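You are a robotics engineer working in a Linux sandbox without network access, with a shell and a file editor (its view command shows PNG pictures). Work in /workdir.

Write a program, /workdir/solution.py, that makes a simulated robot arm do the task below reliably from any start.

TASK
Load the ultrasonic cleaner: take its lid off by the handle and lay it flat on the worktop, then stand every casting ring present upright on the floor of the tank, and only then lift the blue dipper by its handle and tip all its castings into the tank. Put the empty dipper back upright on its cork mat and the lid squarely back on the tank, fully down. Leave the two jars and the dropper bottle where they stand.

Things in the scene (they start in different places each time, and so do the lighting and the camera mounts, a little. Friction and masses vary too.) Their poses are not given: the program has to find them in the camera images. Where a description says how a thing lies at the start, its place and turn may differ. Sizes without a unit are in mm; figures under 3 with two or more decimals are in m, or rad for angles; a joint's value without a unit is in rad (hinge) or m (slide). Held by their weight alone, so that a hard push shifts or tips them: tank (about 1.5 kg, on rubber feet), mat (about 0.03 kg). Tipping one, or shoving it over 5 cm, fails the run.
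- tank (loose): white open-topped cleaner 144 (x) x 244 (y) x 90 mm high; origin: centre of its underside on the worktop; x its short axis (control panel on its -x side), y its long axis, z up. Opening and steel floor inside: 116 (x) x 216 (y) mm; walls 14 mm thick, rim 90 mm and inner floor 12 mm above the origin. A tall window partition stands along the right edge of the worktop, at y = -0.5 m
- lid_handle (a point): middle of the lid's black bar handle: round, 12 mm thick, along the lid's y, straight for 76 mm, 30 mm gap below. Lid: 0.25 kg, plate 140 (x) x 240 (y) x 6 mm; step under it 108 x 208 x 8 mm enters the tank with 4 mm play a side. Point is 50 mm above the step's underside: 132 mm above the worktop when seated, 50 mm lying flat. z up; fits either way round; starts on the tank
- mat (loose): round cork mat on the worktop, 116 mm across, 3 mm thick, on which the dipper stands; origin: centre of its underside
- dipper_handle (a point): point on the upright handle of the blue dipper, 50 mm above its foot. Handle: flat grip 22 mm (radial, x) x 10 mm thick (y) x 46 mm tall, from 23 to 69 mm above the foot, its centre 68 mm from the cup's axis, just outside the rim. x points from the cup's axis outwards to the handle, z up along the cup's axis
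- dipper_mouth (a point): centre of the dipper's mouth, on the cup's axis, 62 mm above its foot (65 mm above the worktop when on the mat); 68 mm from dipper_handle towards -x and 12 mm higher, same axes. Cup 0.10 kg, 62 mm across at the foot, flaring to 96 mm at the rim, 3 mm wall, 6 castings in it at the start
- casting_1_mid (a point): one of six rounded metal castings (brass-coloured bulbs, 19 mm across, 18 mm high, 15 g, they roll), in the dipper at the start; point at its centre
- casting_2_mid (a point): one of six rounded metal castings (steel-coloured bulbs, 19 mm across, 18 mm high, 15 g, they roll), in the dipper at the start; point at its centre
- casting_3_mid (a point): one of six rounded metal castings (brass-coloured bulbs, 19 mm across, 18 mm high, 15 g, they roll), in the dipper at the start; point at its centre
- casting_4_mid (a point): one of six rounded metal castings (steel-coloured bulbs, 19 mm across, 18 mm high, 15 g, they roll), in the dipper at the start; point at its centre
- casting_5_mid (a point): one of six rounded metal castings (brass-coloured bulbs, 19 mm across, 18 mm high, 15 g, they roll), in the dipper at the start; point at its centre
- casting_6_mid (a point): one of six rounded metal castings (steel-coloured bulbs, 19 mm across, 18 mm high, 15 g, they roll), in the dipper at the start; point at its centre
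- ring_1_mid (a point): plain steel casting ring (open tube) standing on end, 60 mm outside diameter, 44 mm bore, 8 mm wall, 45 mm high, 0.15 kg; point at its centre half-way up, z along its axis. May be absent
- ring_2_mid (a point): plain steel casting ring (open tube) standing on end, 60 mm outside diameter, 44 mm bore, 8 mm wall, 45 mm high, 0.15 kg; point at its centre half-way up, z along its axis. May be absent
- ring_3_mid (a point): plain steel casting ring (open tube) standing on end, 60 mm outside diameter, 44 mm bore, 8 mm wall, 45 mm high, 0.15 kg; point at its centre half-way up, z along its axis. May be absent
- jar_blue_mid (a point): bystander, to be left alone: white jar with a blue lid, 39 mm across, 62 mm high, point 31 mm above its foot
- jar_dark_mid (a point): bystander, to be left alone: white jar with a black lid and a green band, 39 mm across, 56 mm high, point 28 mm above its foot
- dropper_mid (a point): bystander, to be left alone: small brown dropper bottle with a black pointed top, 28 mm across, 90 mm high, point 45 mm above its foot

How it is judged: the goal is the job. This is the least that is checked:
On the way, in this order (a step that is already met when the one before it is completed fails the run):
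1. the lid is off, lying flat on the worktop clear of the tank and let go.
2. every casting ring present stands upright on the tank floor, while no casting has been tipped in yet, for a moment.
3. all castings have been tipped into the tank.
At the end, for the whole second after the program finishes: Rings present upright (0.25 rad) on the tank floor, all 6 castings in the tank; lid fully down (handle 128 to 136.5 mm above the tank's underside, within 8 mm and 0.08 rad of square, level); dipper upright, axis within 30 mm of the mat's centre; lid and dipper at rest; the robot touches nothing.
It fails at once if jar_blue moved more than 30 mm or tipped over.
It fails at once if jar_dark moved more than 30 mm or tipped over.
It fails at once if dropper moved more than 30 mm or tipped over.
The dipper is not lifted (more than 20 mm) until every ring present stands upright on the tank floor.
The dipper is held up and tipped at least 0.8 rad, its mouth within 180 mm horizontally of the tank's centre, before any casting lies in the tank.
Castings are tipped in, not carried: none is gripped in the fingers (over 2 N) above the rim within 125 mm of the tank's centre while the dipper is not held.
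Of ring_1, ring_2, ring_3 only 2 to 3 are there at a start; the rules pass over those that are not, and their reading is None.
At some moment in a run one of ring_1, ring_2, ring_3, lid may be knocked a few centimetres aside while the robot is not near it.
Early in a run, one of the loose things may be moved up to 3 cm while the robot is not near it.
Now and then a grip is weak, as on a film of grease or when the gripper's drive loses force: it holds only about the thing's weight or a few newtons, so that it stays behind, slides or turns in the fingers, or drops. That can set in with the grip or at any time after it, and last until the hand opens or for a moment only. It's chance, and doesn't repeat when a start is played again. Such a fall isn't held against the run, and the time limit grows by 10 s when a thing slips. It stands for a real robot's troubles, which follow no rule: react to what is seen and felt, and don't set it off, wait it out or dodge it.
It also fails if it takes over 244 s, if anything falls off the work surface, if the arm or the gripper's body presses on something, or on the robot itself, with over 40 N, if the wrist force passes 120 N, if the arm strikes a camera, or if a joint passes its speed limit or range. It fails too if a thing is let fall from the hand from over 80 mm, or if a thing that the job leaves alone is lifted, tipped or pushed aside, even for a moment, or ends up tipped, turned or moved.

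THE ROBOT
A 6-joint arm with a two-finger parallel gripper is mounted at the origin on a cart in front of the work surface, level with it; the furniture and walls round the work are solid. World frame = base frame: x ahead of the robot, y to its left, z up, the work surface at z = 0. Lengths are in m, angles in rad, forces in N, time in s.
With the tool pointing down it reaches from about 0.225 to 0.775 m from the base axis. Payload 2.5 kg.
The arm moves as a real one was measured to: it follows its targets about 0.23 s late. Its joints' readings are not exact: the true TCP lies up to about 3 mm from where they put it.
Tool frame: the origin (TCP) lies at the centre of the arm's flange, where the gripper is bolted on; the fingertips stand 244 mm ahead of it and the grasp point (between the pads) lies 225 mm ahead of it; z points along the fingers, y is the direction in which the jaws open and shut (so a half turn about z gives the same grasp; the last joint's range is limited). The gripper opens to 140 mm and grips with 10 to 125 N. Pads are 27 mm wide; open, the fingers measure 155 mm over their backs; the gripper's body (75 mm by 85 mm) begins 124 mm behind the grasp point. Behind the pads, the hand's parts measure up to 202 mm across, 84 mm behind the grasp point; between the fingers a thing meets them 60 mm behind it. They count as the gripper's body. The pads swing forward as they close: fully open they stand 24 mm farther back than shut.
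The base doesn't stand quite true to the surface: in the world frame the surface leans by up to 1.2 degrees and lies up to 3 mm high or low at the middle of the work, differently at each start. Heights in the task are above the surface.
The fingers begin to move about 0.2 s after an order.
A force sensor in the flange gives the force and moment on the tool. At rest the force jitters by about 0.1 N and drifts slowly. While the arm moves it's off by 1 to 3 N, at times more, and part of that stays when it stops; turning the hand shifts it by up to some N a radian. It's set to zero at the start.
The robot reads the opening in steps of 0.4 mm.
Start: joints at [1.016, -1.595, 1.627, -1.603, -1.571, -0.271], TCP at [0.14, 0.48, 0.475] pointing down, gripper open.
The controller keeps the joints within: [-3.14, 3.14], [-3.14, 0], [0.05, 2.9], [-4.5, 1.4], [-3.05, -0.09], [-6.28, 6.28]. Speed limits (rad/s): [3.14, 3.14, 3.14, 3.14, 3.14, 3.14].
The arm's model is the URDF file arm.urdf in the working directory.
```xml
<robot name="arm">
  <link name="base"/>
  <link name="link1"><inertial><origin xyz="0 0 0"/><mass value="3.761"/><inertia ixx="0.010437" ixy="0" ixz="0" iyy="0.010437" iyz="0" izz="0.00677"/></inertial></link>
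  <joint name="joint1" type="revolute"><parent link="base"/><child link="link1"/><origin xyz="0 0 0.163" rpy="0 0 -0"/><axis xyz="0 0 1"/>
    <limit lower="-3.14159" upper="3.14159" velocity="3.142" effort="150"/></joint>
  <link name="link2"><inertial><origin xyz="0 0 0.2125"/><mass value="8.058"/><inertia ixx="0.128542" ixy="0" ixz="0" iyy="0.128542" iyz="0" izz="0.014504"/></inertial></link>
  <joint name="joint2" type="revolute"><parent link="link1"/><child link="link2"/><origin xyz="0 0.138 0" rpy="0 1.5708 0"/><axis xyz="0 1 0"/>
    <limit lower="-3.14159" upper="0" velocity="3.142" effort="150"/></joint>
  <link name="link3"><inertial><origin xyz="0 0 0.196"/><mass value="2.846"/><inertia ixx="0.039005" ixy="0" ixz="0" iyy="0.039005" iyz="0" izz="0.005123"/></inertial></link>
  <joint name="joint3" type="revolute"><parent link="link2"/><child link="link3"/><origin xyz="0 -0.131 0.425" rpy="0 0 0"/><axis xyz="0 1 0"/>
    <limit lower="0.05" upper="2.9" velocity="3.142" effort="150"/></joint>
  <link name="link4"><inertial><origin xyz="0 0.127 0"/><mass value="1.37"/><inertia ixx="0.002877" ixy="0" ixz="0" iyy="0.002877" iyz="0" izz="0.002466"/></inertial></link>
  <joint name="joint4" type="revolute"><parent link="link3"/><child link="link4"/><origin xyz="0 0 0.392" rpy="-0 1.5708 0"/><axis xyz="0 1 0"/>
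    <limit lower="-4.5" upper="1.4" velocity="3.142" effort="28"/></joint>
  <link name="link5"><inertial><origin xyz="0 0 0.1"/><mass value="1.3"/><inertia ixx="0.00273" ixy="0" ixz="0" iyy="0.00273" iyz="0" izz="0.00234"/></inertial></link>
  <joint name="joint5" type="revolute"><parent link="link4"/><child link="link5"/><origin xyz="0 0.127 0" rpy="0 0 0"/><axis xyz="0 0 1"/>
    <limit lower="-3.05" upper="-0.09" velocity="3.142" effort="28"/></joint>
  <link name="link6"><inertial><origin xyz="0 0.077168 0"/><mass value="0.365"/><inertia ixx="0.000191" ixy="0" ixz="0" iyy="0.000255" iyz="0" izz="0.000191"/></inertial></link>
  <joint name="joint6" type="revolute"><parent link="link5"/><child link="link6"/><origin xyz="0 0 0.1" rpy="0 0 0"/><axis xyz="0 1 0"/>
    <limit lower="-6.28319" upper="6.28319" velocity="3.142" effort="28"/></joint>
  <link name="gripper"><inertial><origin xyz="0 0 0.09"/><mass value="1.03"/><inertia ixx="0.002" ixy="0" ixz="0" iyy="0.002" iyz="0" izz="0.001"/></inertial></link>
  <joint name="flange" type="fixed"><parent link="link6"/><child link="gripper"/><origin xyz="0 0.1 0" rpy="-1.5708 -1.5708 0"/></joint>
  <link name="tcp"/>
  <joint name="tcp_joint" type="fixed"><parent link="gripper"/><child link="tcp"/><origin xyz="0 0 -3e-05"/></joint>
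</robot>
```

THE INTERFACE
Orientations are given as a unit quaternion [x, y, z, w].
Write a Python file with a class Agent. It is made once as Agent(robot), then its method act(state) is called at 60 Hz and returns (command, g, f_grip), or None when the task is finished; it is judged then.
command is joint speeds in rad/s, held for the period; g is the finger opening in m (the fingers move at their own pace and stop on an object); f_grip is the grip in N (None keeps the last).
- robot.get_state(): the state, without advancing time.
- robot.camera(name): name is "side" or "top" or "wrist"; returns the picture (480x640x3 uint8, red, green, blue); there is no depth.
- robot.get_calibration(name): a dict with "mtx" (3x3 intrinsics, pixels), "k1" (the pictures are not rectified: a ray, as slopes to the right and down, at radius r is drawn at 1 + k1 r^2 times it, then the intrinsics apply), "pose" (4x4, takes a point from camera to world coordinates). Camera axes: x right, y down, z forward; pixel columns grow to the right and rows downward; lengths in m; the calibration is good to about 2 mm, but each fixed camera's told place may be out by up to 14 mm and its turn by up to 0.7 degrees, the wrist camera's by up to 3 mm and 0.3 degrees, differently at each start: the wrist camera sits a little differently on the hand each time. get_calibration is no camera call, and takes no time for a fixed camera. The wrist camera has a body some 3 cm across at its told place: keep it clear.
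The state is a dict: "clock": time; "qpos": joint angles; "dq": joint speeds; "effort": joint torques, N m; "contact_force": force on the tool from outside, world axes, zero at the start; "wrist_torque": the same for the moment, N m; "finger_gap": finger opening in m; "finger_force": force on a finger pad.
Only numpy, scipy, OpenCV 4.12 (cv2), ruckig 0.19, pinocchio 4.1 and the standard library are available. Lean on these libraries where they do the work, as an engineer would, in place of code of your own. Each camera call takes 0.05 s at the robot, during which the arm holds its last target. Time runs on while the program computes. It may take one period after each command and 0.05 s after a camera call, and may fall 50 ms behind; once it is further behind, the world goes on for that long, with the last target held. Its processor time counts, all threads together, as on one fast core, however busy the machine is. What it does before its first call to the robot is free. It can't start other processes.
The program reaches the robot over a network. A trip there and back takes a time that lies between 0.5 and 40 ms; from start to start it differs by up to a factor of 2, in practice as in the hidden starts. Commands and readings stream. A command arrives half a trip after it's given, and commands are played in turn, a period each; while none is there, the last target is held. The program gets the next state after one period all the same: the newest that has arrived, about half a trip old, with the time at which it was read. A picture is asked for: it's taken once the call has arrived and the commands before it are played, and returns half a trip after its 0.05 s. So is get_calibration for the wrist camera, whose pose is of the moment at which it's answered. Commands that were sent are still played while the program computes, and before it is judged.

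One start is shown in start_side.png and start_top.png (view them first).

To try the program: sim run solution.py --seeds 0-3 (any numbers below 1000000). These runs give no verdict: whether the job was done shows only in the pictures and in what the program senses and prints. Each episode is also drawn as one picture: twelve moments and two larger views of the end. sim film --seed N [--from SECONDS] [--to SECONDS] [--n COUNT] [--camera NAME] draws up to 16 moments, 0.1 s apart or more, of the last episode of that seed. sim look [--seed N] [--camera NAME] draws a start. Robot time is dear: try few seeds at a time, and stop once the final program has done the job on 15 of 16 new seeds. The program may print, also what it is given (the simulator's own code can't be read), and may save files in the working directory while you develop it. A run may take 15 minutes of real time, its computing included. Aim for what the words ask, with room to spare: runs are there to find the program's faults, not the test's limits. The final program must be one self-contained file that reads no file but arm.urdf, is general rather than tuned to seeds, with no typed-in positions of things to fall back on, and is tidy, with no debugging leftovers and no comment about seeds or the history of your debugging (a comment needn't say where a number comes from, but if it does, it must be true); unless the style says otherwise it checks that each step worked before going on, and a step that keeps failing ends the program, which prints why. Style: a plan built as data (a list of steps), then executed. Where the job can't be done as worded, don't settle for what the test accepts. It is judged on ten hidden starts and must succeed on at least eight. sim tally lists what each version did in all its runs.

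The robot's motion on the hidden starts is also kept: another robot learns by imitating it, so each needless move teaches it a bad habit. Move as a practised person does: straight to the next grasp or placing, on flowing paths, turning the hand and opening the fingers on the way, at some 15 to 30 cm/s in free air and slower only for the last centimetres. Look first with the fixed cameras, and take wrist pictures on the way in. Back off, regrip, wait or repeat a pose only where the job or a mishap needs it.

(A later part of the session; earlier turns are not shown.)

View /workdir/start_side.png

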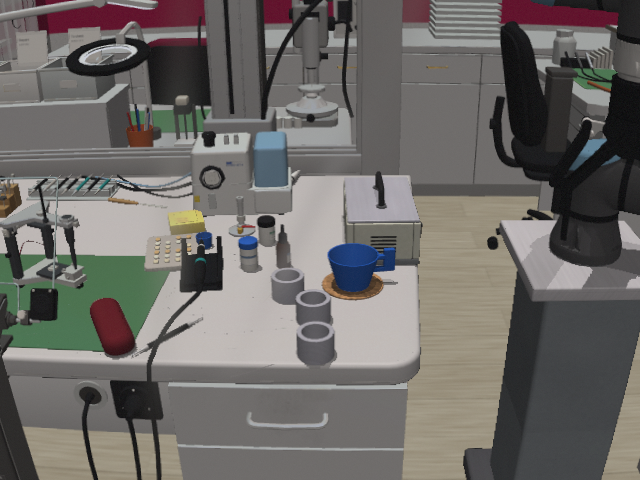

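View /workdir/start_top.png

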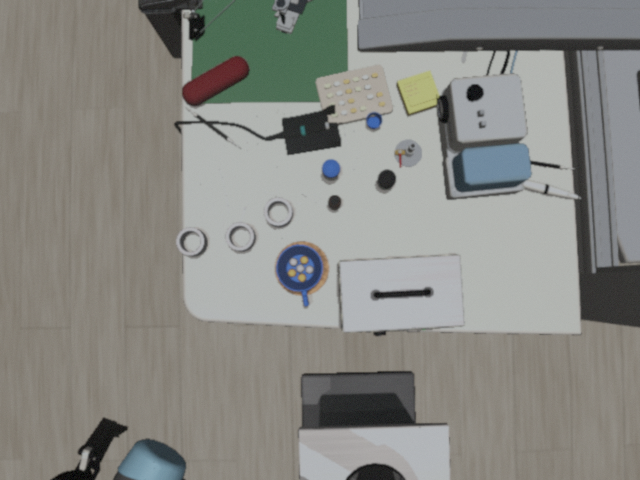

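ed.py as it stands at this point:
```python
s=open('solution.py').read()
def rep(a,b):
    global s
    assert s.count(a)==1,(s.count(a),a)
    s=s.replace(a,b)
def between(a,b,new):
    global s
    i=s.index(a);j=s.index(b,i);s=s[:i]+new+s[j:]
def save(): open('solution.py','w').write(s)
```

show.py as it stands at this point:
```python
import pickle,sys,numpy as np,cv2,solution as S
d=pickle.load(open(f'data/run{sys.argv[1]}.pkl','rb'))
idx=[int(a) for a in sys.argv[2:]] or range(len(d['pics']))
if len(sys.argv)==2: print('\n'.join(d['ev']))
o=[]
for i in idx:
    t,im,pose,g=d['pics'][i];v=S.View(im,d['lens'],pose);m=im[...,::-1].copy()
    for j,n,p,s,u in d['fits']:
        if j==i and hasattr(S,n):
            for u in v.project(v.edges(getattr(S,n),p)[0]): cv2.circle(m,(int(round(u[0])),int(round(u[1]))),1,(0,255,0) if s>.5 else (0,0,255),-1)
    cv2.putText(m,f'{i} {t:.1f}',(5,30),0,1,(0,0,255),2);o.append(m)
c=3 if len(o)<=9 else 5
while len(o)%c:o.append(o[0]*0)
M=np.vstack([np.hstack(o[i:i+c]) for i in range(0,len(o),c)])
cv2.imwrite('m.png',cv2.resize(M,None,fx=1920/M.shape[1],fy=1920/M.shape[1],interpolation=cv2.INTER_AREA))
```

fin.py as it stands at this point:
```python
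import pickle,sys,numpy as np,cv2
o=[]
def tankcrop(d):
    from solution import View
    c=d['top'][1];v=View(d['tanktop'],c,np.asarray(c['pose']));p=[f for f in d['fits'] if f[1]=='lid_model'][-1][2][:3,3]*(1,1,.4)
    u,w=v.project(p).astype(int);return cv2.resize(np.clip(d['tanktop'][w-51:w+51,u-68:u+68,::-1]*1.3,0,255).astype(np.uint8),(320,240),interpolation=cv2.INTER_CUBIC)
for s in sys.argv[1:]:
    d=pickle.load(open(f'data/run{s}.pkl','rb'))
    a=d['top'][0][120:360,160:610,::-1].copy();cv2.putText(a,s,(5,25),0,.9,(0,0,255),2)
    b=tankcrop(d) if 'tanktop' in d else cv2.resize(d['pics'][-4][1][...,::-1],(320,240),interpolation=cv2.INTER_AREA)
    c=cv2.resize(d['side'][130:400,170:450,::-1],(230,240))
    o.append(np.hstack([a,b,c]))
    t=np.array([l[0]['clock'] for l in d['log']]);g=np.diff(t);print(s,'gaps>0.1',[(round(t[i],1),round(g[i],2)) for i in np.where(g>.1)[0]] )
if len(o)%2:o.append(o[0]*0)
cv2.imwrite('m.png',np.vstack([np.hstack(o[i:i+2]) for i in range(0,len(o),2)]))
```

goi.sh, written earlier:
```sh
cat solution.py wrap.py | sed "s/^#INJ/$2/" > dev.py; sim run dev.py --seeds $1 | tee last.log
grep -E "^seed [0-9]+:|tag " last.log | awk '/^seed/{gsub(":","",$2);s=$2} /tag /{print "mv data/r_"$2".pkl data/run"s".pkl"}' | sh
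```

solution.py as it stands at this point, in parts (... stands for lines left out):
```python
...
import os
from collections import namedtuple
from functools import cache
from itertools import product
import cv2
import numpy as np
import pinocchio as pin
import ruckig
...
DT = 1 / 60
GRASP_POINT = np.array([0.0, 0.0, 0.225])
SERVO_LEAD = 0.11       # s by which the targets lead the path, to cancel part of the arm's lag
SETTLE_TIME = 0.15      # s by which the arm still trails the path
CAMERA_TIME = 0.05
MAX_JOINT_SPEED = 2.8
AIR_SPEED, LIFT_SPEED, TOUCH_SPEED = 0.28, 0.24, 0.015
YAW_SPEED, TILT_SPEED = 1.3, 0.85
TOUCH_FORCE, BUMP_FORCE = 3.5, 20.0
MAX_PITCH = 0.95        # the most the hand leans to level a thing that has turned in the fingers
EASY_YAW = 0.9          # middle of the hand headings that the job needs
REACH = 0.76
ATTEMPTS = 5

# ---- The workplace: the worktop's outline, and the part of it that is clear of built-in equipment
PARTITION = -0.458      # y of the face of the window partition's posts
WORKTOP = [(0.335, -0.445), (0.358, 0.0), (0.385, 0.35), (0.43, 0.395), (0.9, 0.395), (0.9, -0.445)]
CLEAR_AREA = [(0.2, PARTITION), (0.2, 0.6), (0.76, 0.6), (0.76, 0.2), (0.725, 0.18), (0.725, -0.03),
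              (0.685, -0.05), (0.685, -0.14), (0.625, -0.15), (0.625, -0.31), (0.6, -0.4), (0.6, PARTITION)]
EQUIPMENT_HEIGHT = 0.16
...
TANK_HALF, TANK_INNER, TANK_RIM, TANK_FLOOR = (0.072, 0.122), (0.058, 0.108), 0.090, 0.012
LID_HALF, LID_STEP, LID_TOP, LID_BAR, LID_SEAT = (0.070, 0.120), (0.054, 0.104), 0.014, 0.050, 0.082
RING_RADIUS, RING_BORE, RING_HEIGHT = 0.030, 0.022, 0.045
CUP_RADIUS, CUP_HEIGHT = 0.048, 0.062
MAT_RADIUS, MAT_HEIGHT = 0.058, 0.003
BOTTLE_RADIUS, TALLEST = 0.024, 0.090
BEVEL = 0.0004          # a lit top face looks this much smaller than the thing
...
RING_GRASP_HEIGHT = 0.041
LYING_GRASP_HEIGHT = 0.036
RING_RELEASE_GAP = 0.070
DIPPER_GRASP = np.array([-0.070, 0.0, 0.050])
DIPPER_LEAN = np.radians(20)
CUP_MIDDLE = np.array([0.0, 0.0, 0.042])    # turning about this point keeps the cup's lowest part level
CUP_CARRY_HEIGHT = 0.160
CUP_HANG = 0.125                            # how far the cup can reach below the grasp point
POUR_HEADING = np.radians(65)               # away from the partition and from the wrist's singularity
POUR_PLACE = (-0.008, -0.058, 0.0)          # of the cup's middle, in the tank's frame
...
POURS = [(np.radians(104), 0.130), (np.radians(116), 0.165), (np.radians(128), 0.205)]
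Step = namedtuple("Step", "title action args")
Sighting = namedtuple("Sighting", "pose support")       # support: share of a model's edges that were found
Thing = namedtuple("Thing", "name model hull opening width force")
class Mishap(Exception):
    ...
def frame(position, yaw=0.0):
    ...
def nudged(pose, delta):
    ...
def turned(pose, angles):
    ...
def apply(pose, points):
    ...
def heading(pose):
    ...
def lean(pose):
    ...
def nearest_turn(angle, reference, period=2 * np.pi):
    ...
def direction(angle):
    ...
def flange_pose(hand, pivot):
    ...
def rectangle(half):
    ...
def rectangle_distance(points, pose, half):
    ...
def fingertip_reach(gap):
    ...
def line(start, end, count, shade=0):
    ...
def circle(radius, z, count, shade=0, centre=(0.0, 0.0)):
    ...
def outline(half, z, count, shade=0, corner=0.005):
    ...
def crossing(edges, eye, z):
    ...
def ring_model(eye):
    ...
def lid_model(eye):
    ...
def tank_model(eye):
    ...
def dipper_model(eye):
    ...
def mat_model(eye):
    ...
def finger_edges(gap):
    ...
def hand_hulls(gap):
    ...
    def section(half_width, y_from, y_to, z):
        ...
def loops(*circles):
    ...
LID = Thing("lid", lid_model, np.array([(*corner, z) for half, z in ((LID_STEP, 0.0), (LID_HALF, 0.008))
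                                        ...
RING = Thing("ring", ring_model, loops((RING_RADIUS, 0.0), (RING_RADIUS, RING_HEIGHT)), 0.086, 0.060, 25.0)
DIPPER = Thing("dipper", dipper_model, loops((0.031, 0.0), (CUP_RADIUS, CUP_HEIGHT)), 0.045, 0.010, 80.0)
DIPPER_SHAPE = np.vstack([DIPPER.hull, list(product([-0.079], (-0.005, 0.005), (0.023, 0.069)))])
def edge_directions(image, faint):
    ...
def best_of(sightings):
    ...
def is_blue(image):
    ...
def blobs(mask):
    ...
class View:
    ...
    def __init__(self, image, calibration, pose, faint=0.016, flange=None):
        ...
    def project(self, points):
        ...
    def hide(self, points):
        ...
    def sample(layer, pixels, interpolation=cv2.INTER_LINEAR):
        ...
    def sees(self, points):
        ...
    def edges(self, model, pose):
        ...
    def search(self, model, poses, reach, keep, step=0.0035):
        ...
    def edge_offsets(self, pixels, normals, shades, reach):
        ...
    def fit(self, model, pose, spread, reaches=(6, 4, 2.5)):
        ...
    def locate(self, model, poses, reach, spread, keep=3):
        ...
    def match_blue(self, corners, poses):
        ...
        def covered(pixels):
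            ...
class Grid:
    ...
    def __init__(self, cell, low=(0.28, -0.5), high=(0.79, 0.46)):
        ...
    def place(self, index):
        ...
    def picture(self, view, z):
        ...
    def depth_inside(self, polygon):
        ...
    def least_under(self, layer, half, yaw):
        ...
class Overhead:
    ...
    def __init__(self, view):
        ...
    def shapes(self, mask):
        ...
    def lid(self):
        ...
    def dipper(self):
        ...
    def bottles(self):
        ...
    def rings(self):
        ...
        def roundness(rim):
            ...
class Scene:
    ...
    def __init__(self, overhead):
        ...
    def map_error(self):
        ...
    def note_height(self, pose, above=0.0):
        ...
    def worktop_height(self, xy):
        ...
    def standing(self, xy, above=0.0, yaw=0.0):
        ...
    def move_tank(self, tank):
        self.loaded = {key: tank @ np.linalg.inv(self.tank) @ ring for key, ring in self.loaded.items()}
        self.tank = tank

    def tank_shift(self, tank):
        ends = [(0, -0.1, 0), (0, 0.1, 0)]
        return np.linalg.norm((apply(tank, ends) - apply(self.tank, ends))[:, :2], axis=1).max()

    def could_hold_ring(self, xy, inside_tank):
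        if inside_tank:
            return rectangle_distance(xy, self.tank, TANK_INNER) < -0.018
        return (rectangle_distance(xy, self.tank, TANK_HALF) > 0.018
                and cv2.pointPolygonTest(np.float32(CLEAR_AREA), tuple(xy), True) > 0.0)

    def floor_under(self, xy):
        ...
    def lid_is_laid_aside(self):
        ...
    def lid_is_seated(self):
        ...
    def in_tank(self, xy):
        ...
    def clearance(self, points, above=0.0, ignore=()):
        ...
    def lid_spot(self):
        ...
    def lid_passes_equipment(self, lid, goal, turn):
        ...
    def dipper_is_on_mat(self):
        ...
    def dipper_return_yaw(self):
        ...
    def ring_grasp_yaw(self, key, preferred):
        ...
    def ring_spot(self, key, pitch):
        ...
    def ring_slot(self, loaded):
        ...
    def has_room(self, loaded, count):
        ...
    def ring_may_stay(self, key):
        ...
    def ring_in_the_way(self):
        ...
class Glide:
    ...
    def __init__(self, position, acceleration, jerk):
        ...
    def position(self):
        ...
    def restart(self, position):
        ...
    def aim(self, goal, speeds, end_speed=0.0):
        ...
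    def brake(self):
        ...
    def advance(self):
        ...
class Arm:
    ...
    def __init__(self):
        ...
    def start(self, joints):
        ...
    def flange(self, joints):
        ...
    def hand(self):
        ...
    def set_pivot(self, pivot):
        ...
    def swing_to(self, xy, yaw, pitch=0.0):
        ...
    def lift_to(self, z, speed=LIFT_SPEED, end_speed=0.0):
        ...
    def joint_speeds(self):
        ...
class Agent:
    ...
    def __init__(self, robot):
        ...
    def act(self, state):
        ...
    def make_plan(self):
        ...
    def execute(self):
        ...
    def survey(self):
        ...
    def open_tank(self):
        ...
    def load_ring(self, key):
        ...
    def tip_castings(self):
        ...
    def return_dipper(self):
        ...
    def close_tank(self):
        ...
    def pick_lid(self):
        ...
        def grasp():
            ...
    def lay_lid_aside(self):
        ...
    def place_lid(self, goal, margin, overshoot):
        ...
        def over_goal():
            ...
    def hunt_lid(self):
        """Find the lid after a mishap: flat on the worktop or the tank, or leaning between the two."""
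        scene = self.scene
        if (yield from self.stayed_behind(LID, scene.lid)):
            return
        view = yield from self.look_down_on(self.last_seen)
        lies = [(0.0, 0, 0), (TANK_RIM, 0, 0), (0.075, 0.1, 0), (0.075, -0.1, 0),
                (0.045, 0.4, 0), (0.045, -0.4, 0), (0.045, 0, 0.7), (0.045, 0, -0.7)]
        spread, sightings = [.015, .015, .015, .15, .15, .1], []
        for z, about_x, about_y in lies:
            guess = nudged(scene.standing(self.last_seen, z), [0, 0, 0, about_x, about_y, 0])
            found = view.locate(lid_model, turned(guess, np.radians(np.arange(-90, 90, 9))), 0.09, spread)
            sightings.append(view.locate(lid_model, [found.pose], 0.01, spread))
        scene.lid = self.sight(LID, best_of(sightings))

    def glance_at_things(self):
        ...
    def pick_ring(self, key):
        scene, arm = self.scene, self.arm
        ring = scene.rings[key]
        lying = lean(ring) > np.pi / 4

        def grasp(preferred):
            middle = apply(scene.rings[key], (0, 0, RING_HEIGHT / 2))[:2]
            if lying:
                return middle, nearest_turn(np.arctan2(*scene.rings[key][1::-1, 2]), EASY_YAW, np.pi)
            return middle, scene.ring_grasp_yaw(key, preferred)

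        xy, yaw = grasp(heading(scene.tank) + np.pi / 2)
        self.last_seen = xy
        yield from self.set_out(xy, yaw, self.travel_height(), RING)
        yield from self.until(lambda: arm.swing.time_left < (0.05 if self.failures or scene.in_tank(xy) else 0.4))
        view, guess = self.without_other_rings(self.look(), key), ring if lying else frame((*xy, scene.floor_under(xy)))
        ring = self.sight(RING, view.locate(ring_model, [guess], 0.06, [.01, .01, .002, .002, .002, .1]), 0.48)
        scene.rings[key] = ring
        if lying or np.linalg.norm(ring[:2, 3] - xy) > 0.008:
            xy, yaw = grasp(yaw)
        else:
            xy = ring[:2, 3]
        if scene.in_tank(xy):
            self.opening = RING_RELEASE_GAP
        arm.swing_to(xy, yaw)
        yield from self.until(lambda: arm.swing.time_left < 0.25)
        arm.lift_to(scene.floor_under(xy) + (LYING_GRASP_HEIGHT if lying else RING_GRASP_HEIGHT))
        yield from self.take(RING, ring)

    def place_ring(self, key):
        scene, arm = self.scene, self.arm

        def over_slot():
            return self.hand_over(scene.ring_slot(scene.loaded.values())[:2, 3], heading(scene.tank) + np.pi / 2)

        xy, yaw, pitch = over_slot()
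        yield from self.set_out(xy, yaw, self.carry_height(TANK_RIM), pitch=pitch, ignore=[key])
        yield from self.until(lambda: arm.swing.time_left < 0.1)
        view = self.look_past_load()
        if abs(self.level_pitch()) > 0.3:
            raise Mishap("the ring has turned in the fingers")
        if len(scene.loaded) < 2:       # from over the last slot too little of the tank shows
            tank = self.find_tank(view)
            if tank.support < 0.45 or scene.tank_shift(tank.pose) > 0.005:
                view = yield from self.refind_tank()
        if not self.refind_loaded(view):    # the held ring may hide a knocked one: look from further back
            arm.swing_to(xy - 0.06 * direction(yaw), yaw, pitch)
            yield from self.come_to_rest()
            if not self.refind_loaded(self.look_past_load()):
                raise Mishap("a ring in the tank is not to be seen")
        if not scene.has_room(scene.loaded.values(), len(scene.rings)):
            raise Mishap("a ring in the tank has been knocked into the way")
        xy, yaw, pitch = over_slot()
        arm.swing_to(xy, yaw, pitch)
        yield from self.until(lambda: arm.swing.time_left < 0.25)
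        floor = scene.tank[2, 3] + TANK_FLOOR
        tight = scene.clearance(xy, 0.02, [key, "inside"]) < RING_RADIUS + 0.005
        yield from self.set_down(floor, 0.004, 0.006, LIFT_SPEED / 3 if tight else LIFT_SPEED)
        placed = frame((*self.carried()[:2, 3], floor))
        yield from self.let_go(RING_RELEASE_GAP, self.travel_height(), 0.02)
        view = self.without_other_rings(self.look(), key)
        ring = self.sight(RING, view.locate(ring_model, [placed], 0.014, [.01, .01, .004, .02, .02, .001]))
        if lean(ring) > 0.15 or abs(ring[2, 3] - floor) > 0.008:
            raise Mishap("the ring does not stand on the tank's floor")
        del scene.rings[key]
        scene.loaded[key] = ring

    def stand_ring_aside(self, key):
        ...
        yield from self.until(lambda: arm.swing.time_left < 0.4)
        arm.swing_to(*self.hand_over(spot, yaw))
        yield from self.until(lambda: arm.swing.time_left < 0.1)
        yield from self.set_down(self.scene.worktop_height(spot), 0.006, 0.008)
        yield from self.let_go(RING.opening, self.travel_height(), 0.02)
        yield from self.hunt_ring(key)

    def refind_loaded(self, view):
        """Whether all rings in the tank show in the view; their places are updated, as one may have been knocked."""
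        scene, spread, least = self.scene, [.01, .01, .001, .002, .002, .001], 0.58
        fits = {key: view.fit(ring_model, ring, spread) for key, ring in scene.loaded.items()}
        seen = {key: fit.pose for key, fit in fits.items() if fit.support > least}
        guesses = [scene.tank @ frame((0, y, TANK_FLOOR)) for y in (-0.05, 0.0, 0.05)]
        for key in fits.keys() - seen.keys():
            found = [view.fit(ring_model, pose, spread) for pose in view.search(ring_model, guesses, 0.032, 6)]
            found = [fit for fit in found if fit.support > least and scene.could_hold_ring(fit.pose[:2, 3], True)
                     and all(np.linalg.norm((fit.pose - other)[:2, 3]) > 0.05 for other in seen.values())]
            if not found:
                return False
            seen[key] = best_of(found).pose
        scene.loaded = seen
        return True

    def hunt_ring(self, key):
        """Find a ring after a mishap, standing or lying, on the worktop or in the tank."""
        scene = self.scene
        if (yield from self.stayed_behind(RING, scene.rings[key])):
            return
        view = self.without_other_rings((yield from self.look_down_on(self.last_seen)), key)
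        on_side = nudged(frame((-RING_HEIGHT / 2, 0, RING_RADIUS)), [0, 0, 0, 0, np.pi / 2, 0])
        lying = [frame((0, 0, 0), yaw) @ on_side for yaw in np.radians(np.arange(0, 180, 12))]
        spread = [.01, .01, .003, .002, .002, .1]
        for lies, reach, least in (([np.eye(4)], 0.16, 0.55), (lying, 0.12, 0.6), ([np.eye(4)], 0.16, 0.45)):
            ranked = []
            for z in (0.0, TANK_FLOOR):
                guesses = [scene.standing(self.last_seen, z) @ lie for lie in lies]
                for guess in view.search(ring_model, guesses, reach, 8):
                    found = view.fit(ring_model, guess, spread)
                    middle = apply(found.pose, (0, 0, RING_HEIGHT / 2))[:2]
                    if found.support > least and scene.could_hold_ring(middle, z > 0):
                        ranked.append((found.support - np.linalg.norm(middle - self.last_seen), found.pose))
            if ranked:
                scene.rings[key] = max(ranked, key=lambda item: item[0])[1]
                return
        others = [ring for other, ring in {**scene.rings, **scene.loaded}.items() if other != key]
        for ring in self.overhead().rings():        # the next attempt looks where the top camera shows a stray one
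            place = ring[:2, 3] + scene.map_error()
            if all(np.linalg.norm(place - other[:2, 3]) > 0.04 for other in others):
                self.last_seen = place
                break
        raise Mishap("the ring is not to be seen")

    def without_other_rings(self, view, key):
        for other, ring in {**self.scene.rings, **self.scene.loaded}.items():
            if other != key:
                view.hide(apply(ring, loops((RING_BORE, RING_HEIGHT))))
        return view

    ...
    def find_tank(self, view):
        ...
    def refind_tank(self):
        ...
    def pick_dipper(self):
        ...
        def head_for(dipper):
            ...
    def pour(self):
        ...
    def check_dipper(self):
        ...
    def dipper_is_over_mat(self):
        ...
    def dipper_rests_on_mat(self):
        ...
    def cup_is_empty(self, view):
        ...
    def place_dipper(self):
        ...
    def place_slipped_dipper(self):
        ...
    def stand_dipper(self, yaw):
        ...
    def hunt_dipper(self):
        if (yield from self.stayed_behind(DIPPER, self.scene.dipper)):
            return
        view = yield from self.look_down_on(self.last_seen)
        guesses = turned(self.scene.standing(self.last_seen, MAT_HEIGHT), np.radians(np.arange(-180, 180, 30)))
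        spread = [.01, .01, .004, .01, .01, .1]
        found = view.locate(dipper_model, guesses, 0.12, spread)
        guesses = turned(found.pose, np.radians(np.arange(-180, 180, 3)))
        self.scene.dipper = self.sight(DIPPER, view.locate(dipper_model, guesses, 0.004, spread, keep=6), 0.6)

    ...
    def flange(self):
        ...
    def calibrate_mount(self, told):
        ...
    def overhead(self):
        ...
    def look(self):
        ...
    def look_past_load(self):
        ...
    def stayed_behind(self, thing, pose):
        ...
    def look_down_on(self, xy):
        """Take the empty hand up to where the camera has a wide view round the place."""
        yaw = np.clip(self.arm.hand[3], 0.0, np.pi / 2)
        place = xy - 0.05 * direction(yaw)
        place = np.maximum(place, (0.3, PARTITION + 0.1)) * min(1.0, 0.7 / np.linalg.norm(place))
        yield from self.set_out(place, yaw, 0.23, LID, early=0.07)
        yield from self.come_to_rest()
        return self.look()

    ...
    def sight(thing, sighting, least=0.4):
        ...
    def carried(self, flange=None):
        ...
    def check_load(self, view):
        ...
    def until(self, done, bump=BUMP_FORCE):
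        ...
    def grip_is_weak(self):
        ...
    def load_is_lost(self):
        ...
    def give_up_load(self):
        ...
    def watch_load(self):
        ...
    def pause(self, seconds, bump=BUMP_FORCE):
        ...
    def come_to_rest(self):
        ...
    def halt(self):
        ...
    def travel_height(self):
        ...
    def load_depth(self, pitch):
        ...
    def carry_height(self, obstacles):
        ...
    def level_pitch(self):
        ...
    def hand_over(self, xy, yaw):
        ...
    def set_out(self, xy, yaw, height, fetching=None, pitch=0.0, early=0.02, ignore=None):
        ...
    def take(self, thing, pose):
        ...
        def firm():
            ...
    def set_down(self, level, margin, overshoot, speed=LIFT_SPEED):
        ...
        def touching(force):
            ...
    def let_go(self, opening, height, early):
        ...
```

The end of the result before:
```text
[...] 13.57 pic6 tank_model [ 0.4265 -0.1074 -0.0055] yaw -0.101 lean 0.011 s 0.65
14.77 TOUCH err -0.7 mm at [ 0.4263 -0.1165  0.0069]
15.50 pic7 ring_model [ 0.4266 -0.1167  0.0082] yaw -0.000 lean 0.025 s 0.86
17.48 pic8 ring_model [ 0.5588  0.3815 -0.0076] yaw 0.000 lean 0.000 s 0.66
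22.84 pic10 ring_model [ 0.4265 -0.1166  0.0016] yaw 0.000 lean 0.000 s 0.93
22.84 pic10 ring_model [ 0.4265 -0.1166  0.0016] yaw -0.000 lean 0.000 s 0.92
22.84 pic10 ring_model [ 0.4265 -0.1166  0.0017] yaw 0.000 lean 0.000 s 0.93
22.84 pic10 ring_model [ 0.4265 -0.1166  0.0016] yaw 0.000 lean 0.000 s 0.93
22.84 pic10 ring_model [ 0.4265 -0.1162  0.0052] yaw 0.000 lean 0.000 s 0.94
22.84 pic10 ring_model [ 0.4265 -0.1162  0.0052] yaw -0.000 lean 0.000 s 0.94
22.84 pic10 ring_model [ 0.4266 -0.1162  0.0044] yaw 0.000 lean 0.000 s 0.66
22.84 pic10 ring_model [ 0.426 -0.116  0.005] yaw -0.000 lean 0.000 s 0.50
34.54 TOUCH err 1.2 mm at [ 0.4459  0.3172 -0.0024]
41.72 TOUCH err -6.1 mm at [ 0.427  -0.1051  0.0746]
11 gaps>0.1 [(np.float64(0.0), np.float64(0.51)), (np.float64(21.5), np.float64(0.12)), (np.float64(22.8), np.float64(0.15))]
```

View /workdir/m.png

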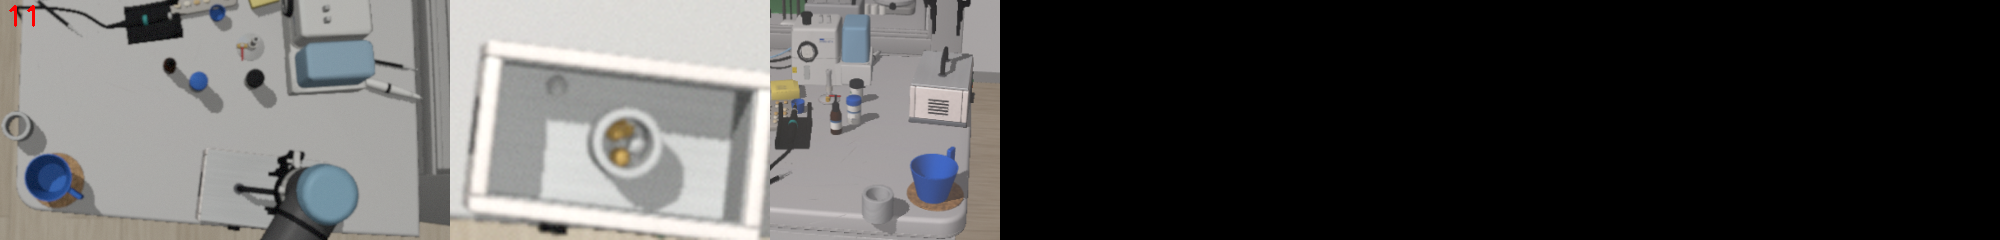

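```bash
cd /workdir; cat > e8.py <<'E'
from ed import *
rep('''        view = self.without_other_rings((yield from self.look_down_on(self.last_seen)), key)
''','''        view = yield from self.look_down_on(self.last_seen)
        self.refind_loaded(view)
        view = self.without_other_rings(view, key)
''')
between('''        if not self.refind_loaded(view):    #''','''        if not scene.has_room(scene.loaded.values(), len(scene.rings)):
            raise Mishap("a ring in''','''        if not self.refind_loaded(view):
            yield from self.look_over_tank()
''')
rep('''    def refind_loaded(self, view):''','''    def look_over_tank(self):
        """Find the loaded rings from high over the tank's -y end, where the held ring hides none of them."""
        arm, height = self.arm, self.arm.hand[2]
        arm.swing_to(apply(self.scene.tank, (0, -0.095, 0))[:2], *arm.hand[3:])
        arm.lift_to(WIDE_VIEW_HEIGHT)
        yield from self.come_to_rest()
        found = self.refind_loaded(self.look_past_load())
        arm.lift_to(height)
        if not found:
            raise Mishap("a ring in the tank is not to be seen")

    def refind_loaded(self, view):''')
rep("self.set_out(place, yaw, 0.23, LID, early=0.07)","self.set_out(place, yaw, WIDE_VIEW_HEIGHT, LID, early=0.07)")
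rep("REACH = 0.76\n","REACH = 0.76\nWIDE_VIEW_HEIGHT = 0.23\n")
save()
E
python e8.py; sh goi.sh 11 "INJ={'2310e2':[(3,0.15,9,0.063,10)]};INWARD={'2310e2':(0,0.0,-0.090)}"; python show.py 11 | grep -E "ring|tank|TOUCH" | awk '$NF>0.45 || /TOUCH/' | cut -c1-100; python fin.py 11
```

View /workdir/m.png

```text
seed 11: ran (43.95 s, 0.56 s of it while the program computed)
  peaks (forces smoothed over 0.04 s; joint_speed as a share of its limit): {'wrist_N': 16.06, 'joint_speed': 0.57}
  printed:
    18.8 inject (3, 0.15, 9, 0.063, 10) [ 0.5592  0.3831 -0.0073]
    21.5 s, stand ring 2 in the tank: the ring slipped from the fingers
    Done.
    tag 2310e2
seed 11 drawn, picture: /workdir/pics/film_94_11.png
1 run
1.95 pic0 ring_model [ 0.5577  0.3825 -0.0026] yaw 0.000 lean 0.000 s 0.67
7.99 TOUCH err -3.5 mm at [ 0.48    0.128  -0.0071]
10.14 pic5 ring_model [ 0.6213  0.2608 -0.0047] yaw 0.000 lean 0.000 s 0.62
13.61 pic6 ring_model [ 0.4341 -0.1201  0.1051] yaw -0.001 lean 0.025 s 0.86
13.61 pic6 tank_model [ 0.4271 -0.1066 -0.0048] yaw -0.098 lean 0.011 s 0.52
13.61 pic6 tank_model [ 0.4265 -0.1076 -0.0059] yaw -0.100 lean 0.011 s 0.59
14.78 TOUCH err -0.3 mm at [ 0.4253 -0.1265  0.0071]
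15.51 pic7 ring_model [ 0.4254 -0.127   0.0081] yaw 0.000 lean 0.027 s 0.87
17.52 pic8 ring_model [ 0.5591  0.3833 -0.0075] yaw 0.000 lean 0.000 s 0.66
22.80 pic10 ring_model [ 0.4259 -0.1265  0.0063] yaw -0.101 lean 0.011 s 0.95
22.80 pic10 ring_model [ 0.4259 -0.1264  0.0066] yaw -0.101 lean 0.011 s 0.95
22.80 pic10 ring_model [ 0.4259 -0.1264  0.0066] yaw -0.101 lean 0.011 s 0.95
22.80 pic10 ring_model [ 0.4259 -0.1264  0.0063] yaw -0.101 lean 0.011 s 0.95
22.80 pic10 ring_model [ 0.4259 -0.1264  0.0066] yaw -0.101 lean 0.011 s 0.95
22.80 pic10 ring_model [ 0.4259 -0.1265  0.0063] yaw -0.101 lean 0.011 s 0.95
22.80 pic10 ring_model [ 0.4256 -0.127   0.    ] yaw -0.000 lean 0.000 s 0.91
22.80 pic10 ring_model [ 0.4256 -0.1263  0.0047] yaw 0.000 lean 0.000 s 0.94
34.22 TOUCH err 4.9 mm at [ 0.4454  0.3174 -0.0023]
41.42 TOUCH err -5.9 mm at [ 0.427  -0.1051  0.0746]
11 gaps>0.1 [(np.float64(0.0), np.float64(0.53)), (np.float64(21.5), np.float64(0.12)), (np.float64(22.8), np.float64(0.17))]
```

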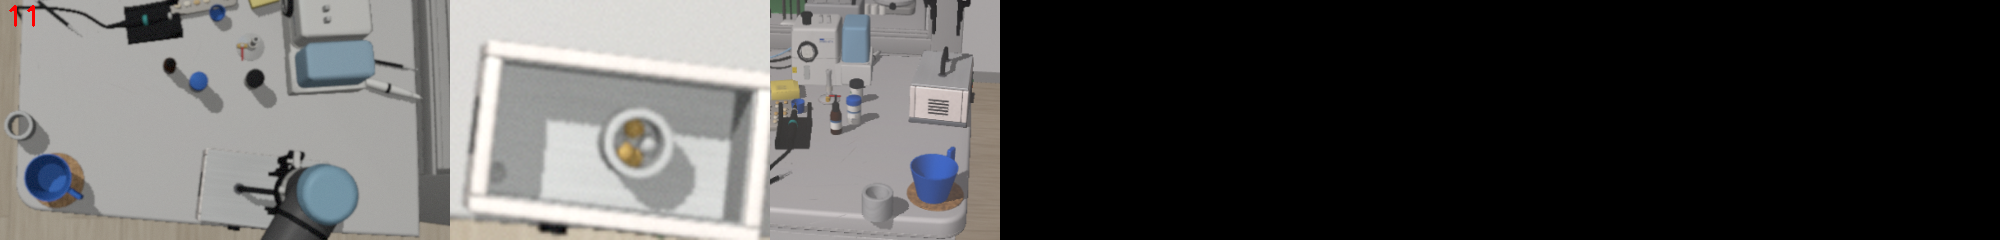

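```bash
cd /workdir; cat > e9.py <<'E'
from ed import *
rep('''    def could_hold_ring(self, xy, inside_tank):''','''    def other_rings(self, key):
        return [ring for other, ring in {**self.rings, **self.loaded}.items() if other != key]

    def is_other_ring(self, xy, key):
        """Whether a ring seen at the place is one of those already accounted for."""
        return any(np.linalg.norm(xy - ring[:2, 3]) < 0.04 for ring in self.other_rings(key))

    def could_hold_ring(self, xy, inside_tank):''')
rep('''                    if found.support > least and scene.could_hold_ring(middle, z > 0):
''','''                    if (found.support > least and scene.could_hold_ring(middle, z > 0)
                            and not scene.is_other_ring(middle, key)):
''')
between('''        others = [ring for other, ring in {**scene.rings, **scene.loaded}.items() if other != key]
        for ring in self.overhead()''','''        raise Mishap("the ring is not to be seen")''','''        # The next attempt looks where the top camera shows a stray ring.
        places = [ring[:2, 3] + scene.map_error() for ring in self.overhead().rings()]
        self.last_seen = next((xy for xy in places if not scene.is_other_ring(xy, key)), self.last_seen)
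''')
rep('''        for other, ring in {**self.scene.rings, **self.scene.loaded}.items():
            if other != key:
                view.hide(apply(ring, loops((RING_BORE, RING_HEIGHT))))
''','''        for ring in self.scene.other_rings(key):
            view.hide(apply(ring, loops((RING_BORE, RING_HEIGHT))))
''')
rep('''        scene.rings[key] = ring
        if lying or''','''        if scene.is_other_ring(ring[:2, 3], key):
            raise Mishap("the ring is not where it was expected")
        scene.rings[key] = ring
        if lying or''')
save()
E
python e9.py; sh goi.sh 11 "INJ={'2310e2':[(3,0.15,9,0.063,10)]};INWARD={'2310e2':(0,0.0,-0.090)}"; python show.py 11 | grep -E "ring|tank|TOUCH" | awk '$NF>0.45 || /TOUCH/' | cut -c1-100; python fin.py 11
```

View /workdir/m.png

```text
seed 11: ran (54.1 s, 1.06 s of it while the program computed)
  peaks (forces smoothed over 0.04 s; joint_speed as a share of its limit): {'wrist_N': 17.98, 'joint_speed': 0.57}
  printed:
    19.0 inject (3, 0.15, 9, 0.063, 10) [ 0.5592  0.383  -0.0075]
    21.7 s, stand ring 2 in the tank: the ring slipped from the fingers
    23.0 s, stand ring 2 in the tank: the ring is not to be seen
    Done.
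    tag 2310e2
seed 11 drawn, picture: /workdir/pics/film_95_11.png
1 run
1.94 pic0 ring_model [ 0.5577  0.3826 -0.0025] yaw 0.000 lean 0.000 s 0.67
8.10 TOUCH err -4.3 mm at [ 0.4759  0.128  -0.0069]
10.25 pic5 ring_model [ 0.6209  0.2594 -0.0062] yaw 0.000 lean 0.000 s 0.62
13.73 pic6 ring_model [ 0.4342 -0.1191  0.1081] yaw -0.001 lean 0.028 s 0.87
13.73 pic6 tank_model [ 0.4272 -0.1065 -0.0046] yaw -0.100 lean 0.012 s 0.51
13.73 pic6 tank_model [ 0.4267 -0.1076 -0.0058] yaw -0.098 lean 0.012 s 0.58
14.93 TOUCH err -0.8 mm at [ 0.4254 -0.1261  0.0069]
15.67 pic7 ring_model [ 0.4255 -0.1264  0.0085] yaw -0.000 lean 0.027 s 0.87
17.68 pic8 ring_model [ 0.5592  0.3832 -0.0077] yaw 0.000 lean 0.000 s 0.65
22.97 pic10 ring_model [ 0.426  -0.126   0.0066] yaw -0.101 lean 0.012 s 0.93
22.97 pic10 ring_model [ 0.426  -0.126   0.0068] yaw -0.101 lean 0.012 s 0.93
22.97 pic10 ring_model [ 0.426  -0.126   0.0068] yaw -0.101 lean 0.012 s 0.93
22.97 pic10 ring_model [ 0.426  -0.126   0.0066] yaw -0.101 lean 0.012 s 0.94
22.97 pic10 ring_model [ 0.426  -0.126   0.0068] yaw -0.101 lean 0.012 s 0.93
22.97 pic10 ring_model [ 0.426  -0.126   0.0066] yaw -0.101 lean 0.012 s 0.93
22.97 pic10 ring_model [ 0.4256 -0.1267  0.0002] yaw -0.000 lean 0.000 s 0.91
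22.97 pic10 ring_model [ 0.4257 -0.126   0.005 ] yaw 0.000 lean 0.000 s 0.94
22.97 pic10 ring_model [ 0.4073 -0.0965  0.0379] yaw 1.499 lean 1.571 s 0.51
22.97 pic10 ring_model [ 0.4256 -0.1267  0.0002] yaw -0.000 lean 0.000 s 0.91
22.97 pic10 ring_model [ 0.4257 -0.126   0.005 ] yaw 0.000 lean 0.000 s 0.94
26.20 pic11 ring_model [ 0.5558  0.3923 -0.0091] yaw 0.000 lean 0.000 s 0.90
26.20 pic11 ring_model [ 0.5559  0.3924 -0.0089] yaw 0.000 lean 0.000 s 0.85
26.20 pic11 ring_model [ 0.5558  0.3923 -0.009 ] yaw 0.000 lean 0.000 s 0.90
26.20 pic11 ring_model [ 0.556   0.3927 -0.003 ] yaw 0.000 lean 0.000 s 0.79
26.20 pic11 ring_model [0.5569 0.3947 0.0077] yaw 0.000 lean 0.000 s 0.51
26.20 pic11 ring_model [ 0.556   0.3927 -0.003 ] yaw 0.000 lean 0.000 s 0.79
26.93 pic12 ring_model [ 0.5556  0.3935 -0.0088] yaw 0.000 lean 0.000 s 0.77
30.66 pic13 ring_model [ 0.4381 -0.0277  0.1094] yaw 0.169 lean 0.026 s 0.87
30.66 pic13 tank_model [ 0.4275 -0.1056 -0.005 ] yaw -0.106 lean 0.012 s 0.62
30.66 pic13 tank_model [ 0.4274 -0.1056 -0.0048] yaw -0.106 lean 0.012 s 0.63
30.66 pic13 ring_model [ 0.4265 -0.1278  0.0066] yaw -0.101 lean 0.012 s 0.86
31.89 TOUCH err -1.3 mm at [ 0.4346 -0.0366  0.0064]
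32.62 pic14 ring_model [ 0.4348 -0.0371  0.0074] yaw -0.000 lean 0.027 s 0.82
44.27 TOUCH err -1.2 mm at [ 0.4468  0.3209 -0.0048]
51.58 TOUCH err -6.8 mm at [ 0.427  -0.1047  0.0749]
11 gaps>0.1 [(np.float64(0.0), np.float64(0.52)), (np.float64(21.6), np.float64(0.12)), (np.float64(22.9), np.float64(0.64)), (np.float64(26.1), np.float64(0.15))]
```

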